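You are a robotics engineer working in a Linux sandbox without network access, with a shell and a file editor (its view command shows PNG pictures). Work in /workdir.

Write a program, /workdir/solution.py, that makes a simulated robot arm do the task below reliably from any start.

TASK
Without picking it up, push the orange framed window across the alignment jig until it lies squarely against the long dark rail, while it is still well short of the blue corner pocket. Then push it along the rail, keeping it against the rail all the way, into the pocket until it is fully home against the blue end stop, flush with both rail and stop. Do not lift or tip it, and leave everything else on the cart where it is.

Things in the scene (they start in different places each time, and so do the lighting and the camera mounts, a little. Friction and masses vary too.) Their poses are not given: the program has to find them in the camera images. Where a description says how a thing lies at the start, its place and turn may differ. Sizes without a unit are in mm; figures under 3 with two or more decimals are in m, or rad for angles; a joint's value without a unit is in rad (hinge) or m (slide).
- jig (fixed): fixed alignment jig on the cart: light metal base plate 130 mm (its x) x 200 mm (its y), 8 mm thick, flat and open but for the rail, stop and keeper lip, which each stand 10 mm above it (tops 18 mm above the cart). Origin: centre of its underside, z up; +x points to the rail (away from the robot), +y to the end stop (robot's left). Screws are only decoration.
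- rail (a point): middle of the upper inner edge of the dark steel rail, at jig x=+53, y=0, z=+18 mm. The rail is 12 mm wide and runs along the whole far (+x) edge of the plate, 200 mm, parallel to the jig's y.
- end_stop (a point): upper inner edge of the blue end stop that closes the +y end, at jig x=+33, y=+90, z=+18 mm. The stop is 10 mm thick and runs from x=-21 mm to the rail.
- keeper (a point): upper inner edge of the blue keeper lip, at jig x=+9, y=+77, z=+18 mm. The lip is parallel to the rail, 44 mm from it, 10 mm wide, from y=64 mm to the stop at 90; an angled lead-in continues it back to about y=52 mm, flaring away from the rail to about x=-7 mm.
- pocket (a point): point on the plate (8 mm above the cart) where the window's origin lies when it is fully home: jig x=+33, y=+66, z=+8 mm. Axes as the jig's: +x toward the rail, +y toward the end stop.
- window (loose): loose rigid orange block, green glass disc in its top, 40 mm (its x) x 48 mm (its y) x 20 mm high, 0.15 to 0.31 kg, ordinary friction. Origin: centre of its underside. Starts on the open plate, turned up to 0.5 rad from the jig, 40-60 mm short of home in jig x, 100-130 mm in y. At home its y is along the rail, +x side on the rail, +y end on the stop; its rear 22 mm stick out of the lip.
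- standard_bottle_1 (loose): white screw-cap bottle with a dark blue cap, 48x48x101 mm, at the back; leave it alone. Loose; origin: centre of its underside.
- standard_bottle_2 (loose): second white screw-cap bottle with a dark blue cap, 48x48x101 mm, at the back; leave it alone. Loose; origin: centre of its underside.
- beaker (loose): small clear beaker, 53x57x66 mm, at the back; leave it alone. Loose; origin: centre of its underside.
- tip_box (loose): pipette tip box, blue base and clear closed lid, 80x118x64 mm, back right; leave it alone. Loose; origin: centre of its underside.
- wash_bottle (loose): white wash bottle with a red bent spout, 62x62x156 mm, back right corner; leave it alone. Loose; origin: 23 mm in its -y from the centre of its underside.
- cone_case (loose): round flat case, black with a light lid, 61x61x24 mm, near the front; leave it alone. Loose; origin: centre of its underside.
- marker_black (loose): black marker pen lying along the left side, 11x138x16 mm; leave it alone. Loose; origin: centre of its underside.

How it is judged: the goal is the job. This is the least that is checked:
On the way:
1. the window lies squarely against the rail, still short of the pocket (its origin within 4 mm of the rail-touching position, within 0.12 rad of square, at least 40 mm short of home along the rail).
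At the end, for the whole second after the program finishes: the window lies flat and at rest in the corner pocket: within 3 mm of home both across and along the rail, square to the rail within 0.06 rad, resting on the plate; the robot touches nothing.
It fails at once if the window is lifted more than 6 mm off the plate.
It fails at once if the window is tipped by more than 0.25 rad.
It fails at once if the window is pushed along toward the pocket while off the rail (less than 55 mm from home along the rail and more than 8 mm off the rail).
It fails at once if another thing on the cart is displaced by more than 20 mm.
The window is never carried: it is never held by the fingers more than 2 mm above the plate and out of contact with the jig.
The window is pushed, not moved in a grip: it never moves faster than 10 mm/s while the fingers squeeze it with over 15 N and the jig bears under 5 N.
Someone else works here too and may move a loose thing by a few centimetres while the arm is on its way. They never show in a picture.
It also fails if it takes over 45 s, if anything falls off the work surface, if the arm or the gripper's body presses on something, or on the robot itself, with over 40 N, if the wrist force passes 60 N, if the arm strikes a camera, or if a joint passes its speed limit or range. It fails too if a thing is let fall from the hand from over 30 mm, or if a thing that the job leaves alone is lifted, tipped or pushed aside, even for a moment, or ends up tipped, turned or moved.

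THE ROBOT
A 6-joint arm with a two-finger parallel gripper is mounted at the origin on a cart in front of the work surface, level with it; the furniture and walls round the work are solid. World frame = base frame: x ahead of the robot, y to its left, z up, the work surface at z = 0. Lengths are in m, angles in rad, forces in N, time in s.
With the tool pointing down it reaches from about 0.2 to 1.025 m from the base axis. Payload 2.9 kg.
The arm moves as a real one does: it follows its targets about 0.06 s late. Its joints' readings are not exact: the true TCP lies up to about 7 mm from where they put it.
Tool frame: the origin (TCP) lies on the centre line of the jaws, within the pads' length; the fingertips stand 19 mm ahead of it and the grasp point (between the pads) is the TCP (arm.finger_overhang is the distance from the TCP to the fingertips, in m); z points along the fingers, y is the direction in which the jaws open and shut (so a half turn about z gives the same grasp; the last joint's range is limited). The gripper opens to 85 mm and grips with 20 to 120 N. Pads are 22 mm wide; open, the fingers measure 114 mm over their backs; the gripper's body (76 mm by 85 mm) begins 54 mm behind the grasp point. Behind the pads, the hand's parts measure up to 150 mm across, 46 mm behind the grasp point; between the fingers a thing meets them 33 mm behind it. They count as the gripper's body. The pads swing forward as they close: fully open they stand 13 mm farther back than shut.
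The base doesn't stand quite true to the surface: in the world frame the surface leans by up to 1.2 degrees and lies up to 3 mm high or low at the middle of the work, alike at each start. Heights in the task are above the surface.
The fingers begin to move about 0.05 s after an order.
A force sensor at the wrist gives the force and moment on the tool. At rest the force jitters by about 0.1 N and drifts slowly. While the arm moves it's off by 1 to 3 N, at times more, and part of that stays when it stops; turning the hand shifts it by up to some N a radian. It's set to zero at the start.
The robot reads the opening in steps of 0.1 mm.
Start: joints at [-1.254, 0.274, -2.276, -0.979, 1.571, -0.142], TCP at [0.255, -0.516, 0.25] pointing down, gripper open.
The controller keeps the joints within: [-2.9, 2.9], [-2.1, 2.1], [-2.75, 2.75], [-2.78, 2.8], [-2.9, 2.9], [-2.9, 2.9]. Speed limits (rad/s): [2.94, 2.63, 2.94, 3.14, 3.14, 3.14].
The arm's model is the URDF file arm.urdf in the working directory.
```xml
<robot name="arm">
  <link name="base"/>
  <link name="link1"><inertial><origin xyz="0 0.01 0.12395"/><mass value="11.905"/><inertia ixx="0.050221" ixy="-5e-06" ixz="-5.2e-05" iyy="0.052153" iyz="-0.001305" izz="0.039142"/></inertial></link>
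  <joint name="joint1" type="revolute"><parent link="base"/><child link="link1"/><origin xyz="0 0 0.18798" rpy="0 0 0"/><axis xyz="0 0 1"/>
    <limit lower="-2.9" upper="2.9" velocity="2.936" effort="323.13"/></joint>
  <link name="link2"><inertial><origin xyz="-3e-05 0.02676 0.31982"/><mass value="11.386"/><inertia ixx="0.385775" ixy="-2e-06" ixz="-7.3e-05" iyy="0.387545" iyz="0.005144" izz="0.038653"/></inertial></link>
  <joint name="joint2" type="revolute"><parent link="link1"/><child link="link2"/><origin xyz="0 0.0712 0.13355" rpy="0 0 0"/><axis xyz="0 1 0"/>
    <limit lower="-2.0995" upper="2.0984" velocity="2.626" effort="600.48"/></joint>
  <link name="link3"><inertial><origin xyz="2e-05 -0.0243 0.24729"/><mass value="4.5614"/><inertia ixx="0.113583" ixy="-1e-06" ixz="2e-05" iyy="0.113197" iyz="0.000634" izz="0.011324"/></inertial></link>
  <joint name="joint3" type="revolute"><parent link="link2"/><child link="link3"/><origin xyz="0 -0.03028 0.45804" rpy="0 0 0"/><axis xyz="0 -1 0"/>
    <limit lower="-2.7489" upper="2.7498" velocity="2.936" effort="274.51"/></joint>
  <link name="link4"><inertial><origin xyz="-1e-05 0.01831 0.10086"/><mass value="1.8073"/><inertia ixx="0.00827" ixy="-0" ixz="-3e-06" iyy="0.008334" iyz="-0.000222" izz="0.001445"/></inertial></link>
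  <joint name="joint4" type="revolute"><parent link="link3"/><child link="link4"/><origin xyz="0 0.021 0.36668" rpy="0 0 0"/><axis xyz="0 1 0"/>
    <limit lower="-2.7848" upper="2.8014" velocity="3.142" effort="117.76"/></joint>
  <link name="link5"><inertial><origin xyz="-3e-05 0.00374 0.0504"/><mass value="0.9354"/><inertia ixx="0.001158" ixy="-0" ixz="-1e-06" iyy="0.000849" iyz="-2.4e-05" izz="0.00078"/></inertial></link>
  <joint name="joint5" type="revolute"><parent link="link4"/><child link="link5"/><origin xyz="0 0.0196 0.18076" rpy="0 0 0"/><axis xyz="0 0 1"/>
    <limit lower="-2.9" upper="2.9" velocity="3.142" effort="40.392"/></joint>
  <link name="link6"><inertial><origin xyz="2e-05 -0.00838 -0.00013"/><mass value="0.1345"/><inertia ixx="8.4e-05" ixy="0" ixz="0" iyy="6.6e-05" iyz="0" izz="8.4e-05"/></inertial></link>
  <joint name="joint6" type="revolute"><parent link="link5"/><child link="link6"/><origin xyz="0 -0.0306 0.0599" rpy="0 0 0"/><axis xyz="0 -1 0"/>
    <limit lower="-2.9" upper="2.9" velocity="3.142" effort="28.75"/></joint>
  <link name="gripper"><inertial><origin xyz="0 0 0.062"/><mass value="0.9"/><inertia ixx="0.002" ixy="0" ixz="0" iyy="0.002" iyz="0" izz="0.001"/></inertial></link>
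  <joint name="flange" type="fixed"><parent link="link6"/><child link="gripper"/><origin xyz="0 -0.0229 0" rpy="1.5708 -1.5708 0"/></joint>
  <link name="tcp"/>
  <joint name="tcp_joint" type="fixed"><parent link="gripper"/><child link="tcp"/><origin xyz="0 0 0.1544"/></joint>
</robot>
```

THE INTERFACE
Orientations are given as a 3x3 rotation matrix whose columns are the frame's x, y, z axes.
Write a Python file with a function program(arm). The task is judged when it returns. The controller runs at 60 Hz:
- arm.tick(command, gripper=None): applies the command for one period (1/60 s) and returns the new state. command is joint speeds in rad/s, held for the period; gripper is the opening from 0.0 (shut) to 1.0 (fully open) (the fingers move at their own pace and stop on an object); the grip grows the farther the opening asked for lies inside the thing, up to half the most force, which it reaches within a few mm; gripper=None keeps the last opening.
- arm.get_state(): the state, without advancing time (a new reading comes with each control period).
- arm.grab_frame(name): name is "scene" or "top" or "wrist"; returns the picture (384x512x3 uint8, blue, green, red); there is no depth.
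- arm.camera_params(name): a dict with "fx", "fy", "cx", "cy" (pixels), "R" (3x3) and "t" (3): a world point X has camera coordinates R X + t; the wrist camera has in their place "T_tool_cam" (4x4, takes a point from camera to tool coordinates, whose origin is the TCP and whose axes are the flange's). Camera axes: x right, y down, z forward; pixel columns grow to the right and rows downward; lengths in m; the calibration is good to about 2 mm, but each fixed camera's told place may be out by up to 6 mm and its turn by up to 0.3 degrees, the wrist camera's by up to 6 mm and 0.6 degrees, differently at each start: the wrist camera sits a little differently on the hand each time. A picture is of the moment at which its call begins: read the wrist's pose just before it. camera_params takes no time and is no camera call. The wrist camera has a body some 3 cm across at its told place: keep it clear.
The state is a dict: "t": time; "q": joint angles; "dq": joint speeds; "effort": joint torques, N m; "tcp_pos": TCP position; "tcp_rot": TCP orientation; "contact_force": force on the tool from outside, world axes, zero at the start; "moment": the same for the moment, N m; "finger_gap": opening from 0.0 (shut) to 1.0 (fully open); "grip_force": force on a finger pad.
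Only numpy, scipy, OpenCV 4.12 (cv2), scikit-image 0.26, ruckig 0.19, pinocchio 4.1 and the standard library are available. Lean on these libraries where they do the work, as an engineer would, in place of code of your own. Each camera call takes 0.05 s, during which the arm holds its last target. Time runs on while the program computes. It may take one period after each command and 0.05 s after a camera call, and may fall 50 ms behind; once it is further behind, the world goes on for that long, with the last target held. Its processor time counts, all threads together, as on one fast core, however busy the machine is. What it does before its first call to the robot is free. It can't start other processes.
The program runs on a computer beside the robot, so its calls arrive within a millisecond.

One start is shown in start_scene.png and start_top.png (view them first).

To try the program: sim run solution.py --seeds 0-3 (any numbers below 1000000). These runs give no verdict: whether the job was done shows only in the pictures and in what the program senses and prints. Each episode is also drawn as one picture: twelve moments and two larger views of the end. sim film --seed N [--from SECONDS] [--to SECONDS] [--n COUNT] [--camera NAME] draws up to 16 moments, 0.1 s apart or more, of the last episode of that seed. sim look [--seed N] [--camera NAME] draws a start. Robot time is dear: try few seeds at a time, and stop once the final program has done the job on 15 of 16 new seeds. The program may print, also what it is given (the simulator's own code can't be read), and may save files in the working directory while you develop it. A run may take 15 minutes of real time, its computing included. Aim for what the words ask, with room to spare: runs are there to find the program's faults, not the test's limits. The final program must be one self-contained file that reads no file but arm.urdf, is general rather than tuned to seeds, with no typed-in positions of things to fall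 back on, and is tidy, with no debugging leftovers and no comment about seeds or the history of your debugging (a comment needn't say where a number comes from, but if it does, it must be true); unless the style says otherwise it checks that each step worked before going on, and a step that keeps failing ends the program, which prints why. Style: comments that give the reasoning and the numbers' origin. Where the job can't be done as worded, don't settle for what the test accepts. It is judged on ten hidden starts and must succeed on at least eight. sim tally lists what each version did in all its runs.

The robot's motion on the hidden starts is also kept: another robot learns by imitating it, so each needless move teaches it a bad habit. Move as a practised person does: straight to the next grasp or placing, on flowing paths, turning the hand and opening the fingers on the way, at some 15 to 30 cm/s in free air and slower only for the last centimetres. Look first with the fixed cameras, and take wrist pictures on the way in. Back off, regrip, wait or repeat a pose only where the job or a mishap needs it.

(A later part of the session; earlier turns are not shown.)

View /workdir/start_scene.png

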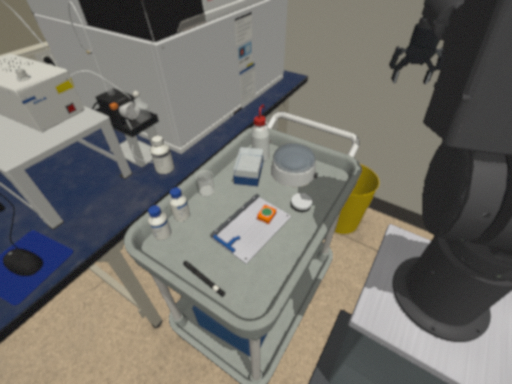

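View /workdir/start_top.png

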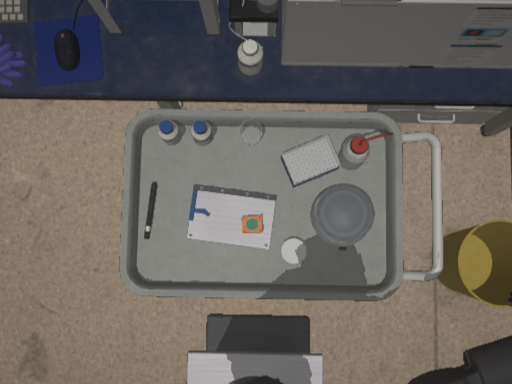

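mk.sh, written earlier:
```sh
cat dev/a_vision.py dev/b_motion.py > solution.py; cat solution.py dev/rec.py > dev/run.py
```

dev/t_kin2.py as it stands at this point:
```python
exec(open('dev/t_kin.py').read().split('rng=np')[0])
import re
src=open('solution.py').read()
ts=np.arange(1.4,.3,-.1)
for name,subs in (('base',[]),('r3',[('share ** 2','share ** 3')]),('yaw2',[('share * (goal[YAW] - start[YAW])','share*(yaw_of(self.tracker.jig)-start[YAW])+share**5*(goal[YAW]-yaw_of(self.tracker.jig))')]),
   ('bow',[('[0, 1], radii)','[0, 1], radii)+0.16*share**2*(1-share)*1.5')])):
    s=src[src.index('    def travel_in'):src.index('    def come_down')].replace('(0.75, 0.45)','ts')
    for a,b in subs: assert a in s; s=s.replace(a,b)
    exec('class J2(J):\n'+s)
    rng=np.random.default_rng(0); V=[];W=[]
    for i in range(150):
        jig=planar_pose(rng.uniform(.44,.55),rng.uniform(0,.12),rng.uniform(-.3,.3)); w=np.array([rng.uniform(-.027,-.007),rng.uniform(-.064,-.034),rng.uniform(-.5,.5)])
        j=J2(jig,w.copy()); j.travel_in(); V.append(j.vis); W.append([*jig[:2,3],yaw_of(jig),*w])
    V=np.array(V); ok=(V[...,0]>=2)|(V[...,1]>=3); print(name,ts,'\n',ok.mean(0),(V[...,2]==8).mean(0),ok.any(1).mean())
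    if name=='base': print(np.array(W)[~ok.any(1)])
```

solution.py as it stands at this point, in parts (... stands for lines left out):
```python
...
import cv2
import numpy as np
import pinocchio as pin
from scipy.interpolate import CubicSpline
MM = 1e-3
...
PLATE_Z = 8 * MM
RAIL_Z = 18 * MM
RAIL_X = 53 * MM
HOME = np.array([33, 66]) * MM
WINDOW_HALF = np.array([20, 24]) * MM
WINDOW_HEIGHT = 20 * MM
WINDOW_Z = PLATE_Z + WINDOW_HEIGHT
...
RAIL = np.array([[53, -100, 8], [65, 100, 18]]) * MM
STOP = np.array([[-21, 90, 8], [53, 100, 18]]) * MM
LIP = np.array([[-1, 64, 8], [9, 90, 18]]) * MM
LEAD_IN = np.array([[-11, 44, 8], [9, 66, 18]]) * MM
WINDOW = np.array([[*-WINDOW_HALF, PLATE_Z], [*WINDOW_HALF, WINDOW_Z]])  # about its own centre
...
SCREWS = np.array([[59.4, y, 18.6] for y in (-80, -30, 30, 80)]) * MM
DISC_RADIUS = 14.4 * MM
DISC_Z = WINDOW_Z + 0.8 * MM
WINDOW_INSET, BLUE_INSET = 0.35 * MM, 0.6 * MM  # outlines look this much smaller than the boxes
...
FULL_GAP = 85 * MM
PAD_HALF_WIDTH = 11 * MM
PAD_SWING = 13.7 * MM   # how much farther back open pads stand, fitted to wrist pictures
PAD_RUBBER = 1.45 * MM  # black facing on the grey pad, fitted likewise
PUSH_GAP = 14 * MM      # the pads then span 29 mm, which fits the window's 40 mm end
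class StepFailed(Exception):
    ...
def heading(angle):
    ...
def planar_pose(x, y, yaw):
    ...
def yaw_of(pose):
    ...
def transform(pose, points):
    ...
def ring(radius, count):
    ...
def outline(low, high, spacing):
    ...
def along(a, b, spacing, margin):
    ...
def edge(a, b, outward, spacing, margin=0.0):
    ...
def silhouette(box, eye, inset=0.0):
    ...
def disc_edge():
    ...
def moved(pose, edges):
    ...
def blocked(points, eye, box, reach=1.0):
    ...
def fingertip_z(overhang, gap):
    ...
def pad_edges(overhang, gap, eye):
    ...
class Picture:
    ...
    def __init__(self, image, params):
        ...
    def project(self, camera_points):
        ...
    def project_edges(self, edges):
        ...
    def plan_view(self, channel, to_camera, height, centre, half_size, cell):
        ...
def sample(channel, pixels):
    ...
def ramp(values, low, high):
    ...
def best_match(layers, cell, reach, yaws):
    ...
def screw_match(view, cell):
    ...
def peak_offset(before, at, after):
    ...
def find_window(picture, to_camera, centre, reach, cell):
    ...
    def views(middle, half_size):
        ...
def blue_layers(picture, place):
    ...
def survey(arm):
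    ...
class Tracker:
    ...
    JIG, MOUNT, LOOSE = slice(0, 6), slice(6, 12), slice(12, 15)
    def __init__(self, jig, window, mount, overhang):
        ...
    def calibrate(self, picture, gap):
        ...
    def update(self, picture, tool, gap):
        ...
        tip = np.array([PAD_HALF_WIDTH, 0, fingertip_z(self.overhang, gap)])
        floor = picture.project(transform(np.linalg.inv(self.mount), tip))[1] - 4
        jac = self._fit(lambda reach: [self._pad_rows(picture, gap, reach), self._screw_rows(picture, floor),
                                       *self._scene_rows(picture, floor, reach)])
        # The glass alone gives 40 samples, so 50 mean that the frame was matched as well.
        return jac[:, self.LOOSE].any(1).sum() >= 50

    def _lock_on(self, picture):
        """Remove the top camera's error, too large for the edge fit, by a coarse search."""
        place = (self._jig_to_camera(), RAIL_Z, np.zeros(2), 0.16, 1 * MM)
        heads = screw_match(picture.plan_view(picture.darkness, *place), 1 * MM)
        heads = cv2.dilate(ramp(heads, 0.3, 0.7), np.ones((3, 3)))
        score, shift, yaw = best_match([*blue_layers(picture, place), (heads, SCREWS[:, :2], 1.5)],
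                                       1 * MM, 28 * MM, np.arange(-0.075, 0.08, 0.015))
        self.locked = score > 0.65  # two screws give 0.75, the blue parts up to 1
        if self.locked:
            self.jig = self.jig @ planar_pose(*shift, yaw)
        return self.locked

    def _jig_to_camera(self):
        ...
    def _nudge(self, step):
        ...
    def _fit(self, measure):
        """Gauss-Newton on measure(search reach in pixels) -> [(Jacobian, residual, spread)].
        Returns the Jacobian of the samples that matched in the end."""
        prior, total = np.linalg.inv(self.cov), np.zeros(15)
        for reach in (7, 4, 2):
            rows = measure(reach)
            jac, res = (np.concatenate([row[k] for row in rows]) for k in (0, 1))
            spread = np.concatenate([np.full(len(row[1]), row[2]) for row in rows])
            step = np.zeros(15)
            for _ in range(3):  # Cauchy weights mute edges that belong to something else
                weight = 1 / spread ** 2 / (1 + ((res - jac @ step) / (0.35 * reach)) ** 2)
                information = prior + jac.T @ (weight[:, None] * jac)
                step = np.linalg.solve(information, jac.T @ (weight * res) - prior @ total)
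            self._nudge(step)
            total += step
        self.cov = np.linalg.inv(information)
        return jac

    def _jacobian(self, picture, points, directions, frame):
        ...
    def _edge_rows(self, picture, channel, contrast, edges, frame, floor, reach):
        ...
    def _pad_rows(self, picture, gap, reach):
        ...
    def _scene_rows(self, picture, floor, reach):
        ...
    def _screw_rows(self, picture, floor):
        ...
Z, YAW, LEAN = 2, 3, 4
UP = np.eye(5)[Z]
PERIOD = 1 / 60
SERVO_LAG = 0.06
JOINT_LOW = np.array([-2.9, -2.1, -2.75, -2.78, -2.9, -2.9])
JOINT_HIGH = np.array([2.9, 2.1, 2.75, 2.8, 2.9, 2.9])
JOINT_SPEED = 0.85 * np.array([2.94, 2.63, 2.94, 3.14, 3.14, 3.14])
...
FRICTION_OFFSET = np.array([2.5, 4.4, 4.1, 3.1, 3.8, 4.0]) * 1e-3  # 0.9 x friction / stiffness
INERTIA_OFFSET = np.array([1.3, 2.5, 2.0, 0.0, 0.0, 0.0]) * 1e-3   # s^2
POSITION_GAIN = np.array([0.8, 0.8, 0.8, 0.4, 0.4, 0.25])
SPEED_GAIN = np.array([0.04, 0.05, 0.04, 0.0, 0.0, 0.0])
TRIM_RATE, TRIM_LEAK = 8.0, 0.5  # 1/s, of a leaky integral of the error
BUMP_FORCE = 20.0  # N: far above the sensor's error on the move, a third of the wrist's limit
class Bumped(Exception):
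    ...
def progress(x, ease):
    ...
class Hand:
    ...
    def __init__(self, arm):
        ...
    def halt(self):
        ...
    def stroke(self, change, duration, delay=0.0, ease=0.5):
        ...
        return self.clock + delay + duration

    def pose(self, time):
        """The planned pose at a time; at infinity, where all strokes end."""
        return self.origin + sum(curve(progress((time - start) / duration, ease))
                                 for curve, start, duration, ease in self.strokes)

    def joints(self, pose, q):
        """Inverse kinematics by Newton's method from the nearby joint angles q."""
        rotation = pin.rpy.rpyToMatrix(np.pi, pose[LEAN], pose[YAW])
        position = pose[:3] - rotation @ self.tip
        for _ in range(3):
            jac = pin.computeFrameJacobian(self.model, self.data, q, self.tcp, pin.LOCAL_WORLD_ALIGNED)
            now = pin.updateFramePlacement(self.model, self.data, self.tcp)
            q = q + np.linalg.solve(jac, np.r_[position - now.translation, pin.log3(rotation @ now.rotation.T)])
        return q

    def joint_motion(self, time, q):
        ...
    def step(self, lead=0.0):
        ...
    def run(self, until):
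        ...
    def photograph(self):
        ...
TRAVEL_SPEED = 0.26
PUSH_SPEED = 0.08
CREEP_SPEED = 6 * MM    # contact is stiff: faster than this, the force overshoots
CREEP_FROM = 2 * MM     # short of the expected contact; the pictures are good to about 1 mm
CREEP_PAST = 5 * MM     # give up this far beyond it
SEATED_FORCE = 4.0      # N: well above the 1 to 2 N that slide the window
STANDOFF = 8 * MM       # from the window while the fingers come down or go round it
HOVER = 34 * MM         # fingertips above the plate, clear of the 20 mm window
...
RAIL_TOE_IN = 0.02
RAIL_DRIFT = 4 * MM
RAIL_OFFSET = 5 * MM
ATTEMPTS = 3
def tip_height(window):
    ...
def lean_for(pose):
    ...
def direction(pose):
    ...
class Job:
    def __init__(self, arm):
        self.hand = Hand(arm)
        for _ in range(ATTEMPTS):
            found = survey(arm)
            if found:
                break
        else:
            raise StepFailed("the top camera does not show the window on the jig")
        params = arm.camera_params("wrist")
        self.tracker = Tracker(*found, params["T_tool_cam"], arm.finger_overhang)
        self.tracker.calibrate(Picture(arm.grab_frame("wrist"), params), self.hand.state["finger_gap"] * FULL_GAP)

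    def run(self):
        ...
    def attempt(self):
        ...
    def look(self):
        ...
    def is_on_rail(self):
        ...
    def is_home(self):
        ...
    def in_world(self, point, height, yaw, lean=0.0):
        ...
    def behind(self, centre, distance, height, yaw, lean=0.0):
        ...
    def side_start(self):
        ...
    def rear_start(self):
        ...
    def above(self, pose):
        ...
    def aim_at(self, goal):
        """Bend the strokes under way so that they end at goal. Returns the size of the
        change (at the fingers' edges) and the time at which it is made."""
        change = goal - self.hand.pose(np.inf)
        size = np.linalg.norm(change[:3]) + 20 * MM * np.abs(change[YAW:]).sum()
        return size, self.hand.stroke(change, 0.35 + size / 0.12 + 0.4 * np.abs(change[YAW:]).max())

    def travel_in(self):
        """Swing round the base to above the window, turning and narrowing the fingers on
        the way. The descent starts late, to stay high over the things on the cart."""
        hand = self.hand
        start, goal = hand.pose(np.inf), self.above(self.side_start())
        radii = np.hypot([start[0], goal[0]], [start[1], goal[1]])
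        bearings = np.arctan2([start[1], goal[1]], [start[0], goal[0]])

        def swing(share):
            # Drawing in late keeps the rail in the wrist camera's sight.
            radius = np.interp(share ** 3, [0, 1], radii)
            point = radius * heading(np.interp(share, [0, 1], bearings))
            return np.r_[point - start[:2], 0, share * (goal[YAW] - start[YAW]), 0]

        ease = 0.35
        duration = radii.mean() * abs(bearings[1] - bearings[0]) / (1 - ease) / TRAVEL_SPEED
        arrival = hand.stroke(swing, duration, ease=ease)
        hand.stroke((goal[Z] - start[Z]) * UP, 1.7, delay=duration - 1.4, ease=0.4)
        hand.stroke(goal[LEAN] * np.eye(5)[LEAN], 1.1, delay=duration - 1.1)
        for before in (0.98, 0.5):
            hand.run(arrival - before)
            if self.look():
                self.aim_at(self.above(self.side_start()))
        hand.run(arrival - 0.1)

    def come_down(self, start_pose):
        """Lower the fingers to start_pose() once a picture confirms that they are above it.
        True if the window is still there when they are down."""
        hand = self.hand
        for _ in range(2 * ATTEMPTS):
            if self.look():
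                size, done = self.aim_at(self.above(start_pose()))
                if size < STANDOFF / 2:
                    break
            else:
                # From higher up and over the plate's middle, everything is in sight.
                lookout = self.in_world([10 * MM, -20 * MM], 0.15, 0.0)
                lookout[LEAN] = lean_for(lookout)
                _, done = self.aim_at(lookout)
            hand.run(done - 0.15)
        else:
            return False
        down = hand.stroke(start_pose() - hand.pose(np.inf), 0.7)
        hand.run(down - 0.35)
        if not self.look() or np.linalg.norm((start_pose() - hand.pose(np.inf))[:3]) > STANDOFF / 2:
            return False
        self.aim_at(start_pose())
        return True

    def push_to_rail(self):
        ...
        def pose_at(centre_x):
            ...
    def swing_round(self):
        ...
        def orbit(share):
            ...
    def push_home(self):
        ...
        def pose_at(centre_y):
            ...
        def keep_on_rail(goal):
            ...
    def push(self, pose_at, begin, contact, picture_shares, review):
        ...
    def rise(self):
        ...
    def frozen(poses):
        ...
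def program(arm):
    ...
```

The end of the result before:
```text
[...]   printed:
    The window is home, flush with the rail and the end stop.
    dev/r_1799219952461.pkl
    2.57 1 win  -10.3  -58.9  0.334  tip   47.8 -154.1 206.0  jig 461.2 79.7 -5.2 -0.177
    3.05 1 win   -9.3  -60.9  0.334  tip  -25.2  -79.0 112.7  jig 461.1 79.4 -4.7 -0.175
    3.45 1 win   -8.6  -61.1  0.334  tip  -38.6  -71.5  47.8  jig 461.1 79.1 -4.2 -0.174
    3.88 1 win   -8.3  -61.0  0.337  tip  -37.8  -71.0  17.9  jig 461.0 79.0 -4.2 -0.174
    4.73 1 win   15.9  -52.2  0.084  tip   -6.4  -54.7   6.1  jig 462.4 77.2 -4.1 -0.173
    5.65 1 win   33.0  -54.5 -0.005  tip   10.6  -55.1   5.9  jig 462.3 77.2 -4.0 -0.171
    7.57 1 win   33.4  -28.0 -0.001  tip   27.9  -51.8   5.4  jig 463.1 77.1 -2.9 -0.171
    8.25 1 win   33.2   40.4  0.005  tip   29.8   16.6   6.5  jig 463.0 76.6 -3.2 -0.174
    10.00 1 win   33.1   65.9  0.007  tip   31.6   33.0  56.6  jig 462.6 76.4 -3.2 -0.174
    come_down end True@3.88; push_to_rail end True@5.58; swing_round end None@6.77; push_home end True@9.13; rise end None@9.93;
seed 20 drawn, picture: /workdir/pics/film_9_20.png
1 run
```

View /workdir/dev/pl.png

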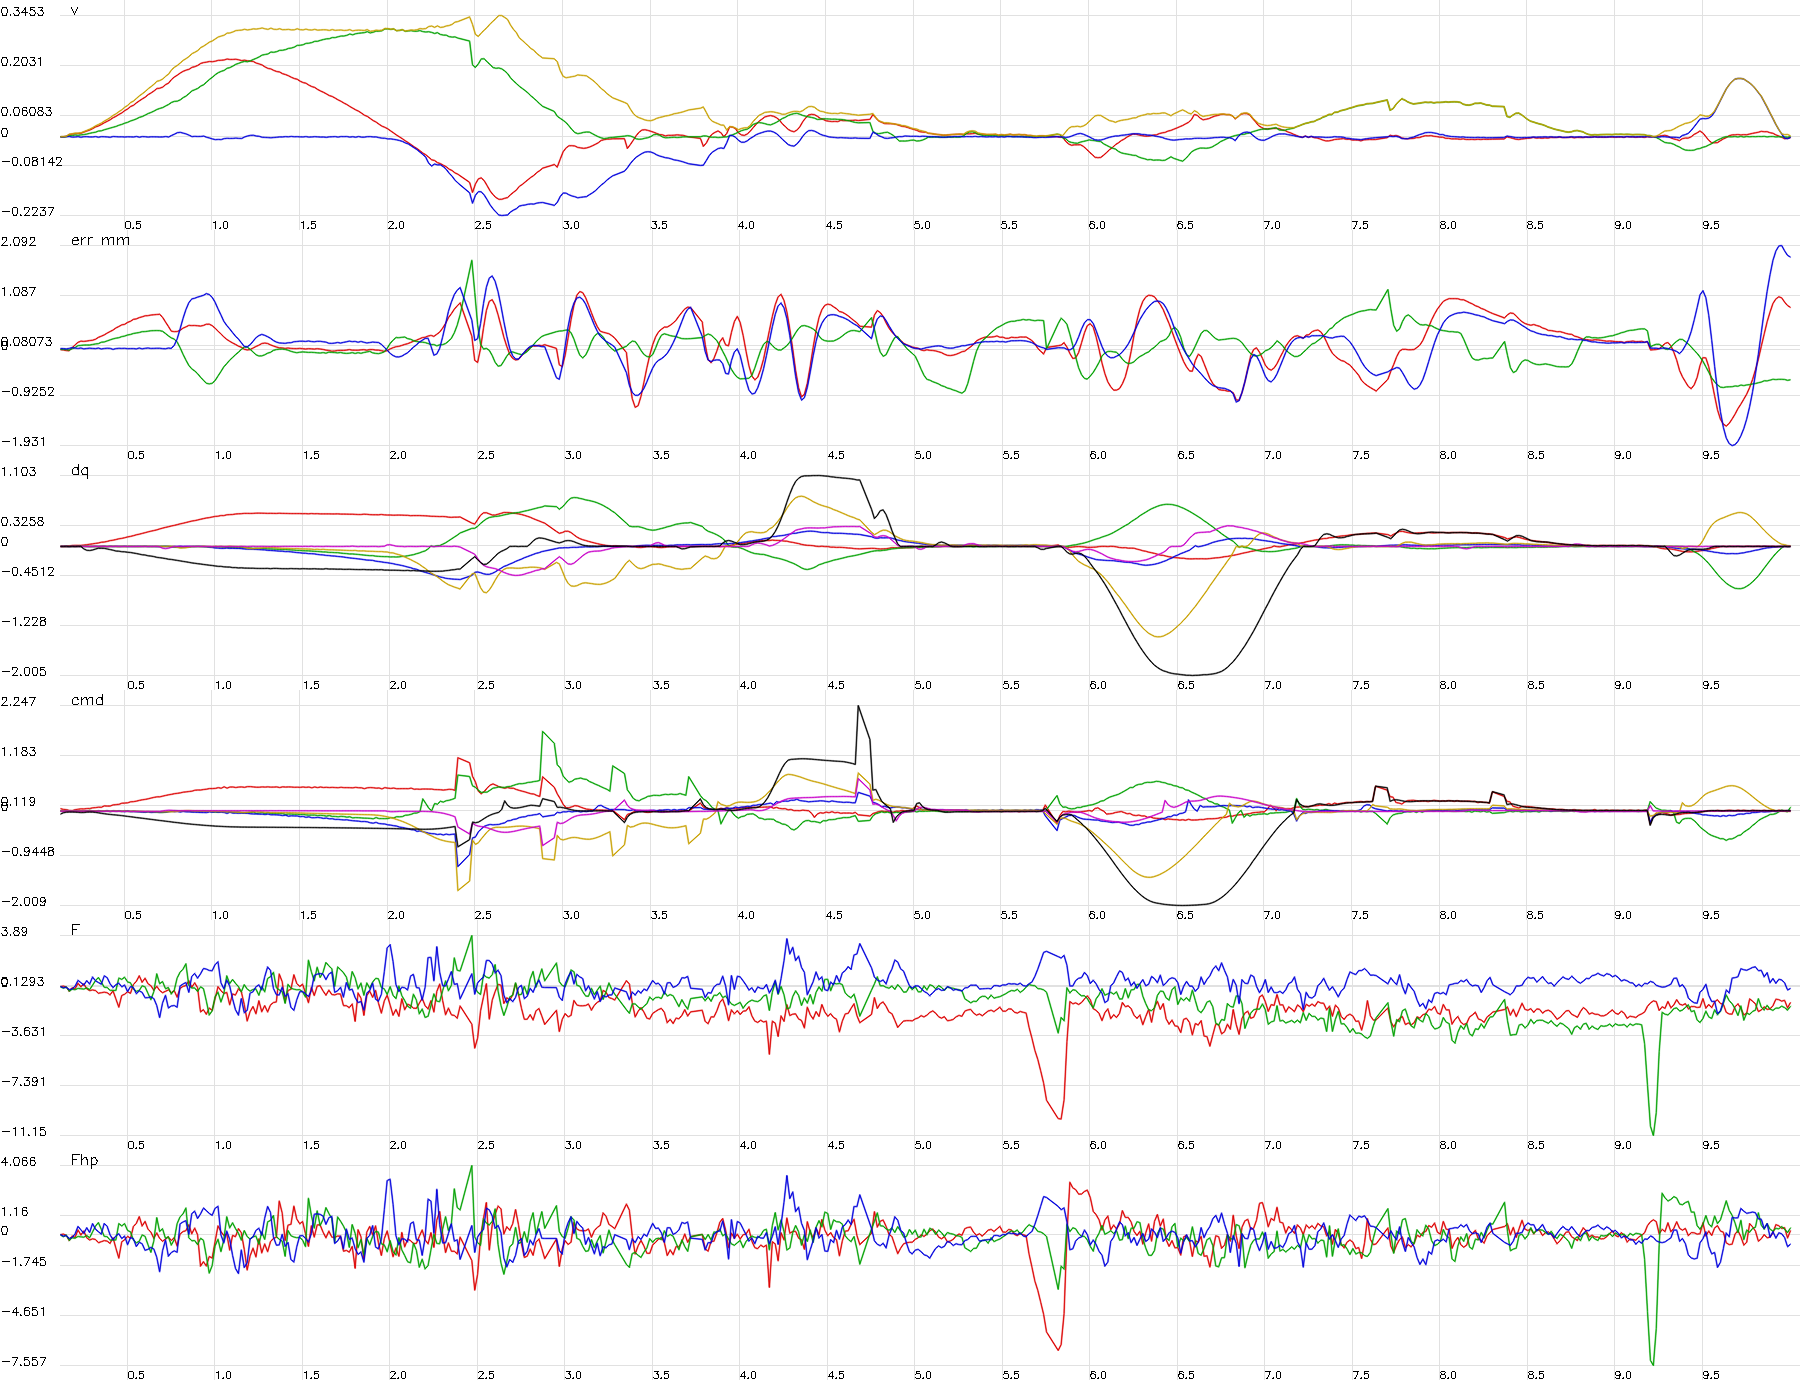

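```bash
cd /workdir; python3 - <<'E'
def rep(a,b):
    global s
    assert a in s,a
    s=s.replace(a,b)
def sub(a,b,new):
    global s
    i=s.index(a); j=s.index(b,i); s=s[:i]+new+s[j:]
s=open('dev/a_vision.py').read()
rep("    def _lock_on(",'''    def rail_margin(self, picture, tool):
        """By how many pixels two screws would lie inside a picture made at a tool pose."""
        pixels = picture.project(transform(np.linalg.inv(tool @ self.mount) @ self.jig, SCREWS))
        return np.sort(np.minimum(pixels, picture.darkness.shape[::-1] - pixels).min(1))[-2]

    def _lock_on(''')
open('dev/a_vision.py','w').write(s)
s=open('dev/b_motion.py').read()
sub("    def joints(self","        for _ in range(3):",'''    def tool(self, pose):
        """The tool frame (4x4) for a hand pose."""
        rotation = pin.rpy.rpyToMatrix(np.pi, pose[LEAN], pose[YAW])
        return pin.SE3(rotation, pose[:3] - rotation @ self.tip).homogeneous

    def joints(self, pose, q):
        """Inverse kinematics by Newton's method from the nearby joint angles q."""
        tool = self.tool(pose)
''')
rep("            q = q + np.linalg.solve(jac, np.r_[position - now.translation, pin.log3(rotation @ now.rotation.T)])",
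"            miss = np.concatenate([tool[:3, 3] - now.translation, pin.log3(tool[:3, :3] @ now.rotation.T)])\n            q = q + np.linalg.solve(jac, miss)")
rep('''        self.tracker.calibrate(Picture(arm.grab_frame("wrist"), params), self.hand.state["finger_gap"] * FULL_GAP)''',
'''        self.first_picture = Picture(arm.grab_frame("wrist"), params)
        self.tracker.calibrate(self.first_picture, self.hand.state["finger_gap"] * FULL_GAP)''')
rep('''        for before in (0.98, 0.5):
            hand.run(arrival - before)
''','''        # Lower down the camera loses the rail, so the first picture is timed to show it best.
        best = max(arrival - np.arange(0.8, 1.3, 0.05),
                   key=lambda time: self.tracker.rail_margin(self.first_picture, hand.tool(hand.pose(time))))
        for time in (best, arrival - 0.5):
            hand.run(time)
''')
open('dev/b_motion.py','w').write(s)
E
sh dev/mk.sh
cat > dev/t_kin2.py <<'E'
exec(open('dev/t_kin.py').read().split('rng=np')[0])
src=open('solution.py').read(); pic=Picture(np.zeros((384,512,3),np.uint8),cam)
for name,subs in (('base',[]),('r4',[('share ** 3','share ** 4')]),('r5',[('share ** 3','share ** 5')])):
    s=src[src.index('    def travel_in'):src.index('    def come_down')].replace("        for time in (best","        self.m=(arrival-best,self.tracker.rail_margin(self.first_picture, hand.tool(hand.pose(best))))\n        for time in (best")
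    for a,b in subs: assert a in s; s=s.replace(a,b)
    exec('class J2(J):\n'+s)
    rng=np.random.default_rng(0); V=[];W=[]
    for i in range(150):
        jig=planar_pose(rng.uniform(.43,.55),rng.uniform(0,.12),rng.uniform(-.3,.3)); w=np.array([rng.uniform(-.027,-.007),rng.uniform(-.064,-.034),rng.uniform(-.25,.63)])
        j=J2(jig,w.copy()); j.tracker=Tracker(jig,w,cam['T_tool_cam'],.019); j.first_picture=pic; j.travel_in(); V.append(j.vis[0]); W.append(j.m)
    V=np.array(V); print(name,((V[:,0]>=2)|(V[:,1]>=3)).mean(),(V[:,2]==8).mean(),'\n',np.percentile(W,[0,3,10,50,90],axis=0).T)
E
python3 dev/t_kin2.py
```

```text
base 0.96 1.0 
 [[  0.8     0.8     0.85    1.      1.15 ]
 [  0.153   9.206  34.765  78.284 109.123]]
r4 0.9733333333333334 0.9733333333333334 
 [[  0.8     0.8     0.85    1.      1.1  ]
 [  8.101  15.812  43.979  86.738 117.743]]
r5 0.9933333333333333 0.9333333333333333 
 [[  0.8     0.8     0.8     0.95    1.1  ]
 [ 11.906  21.948  49.574  93.2   126.207]]
```

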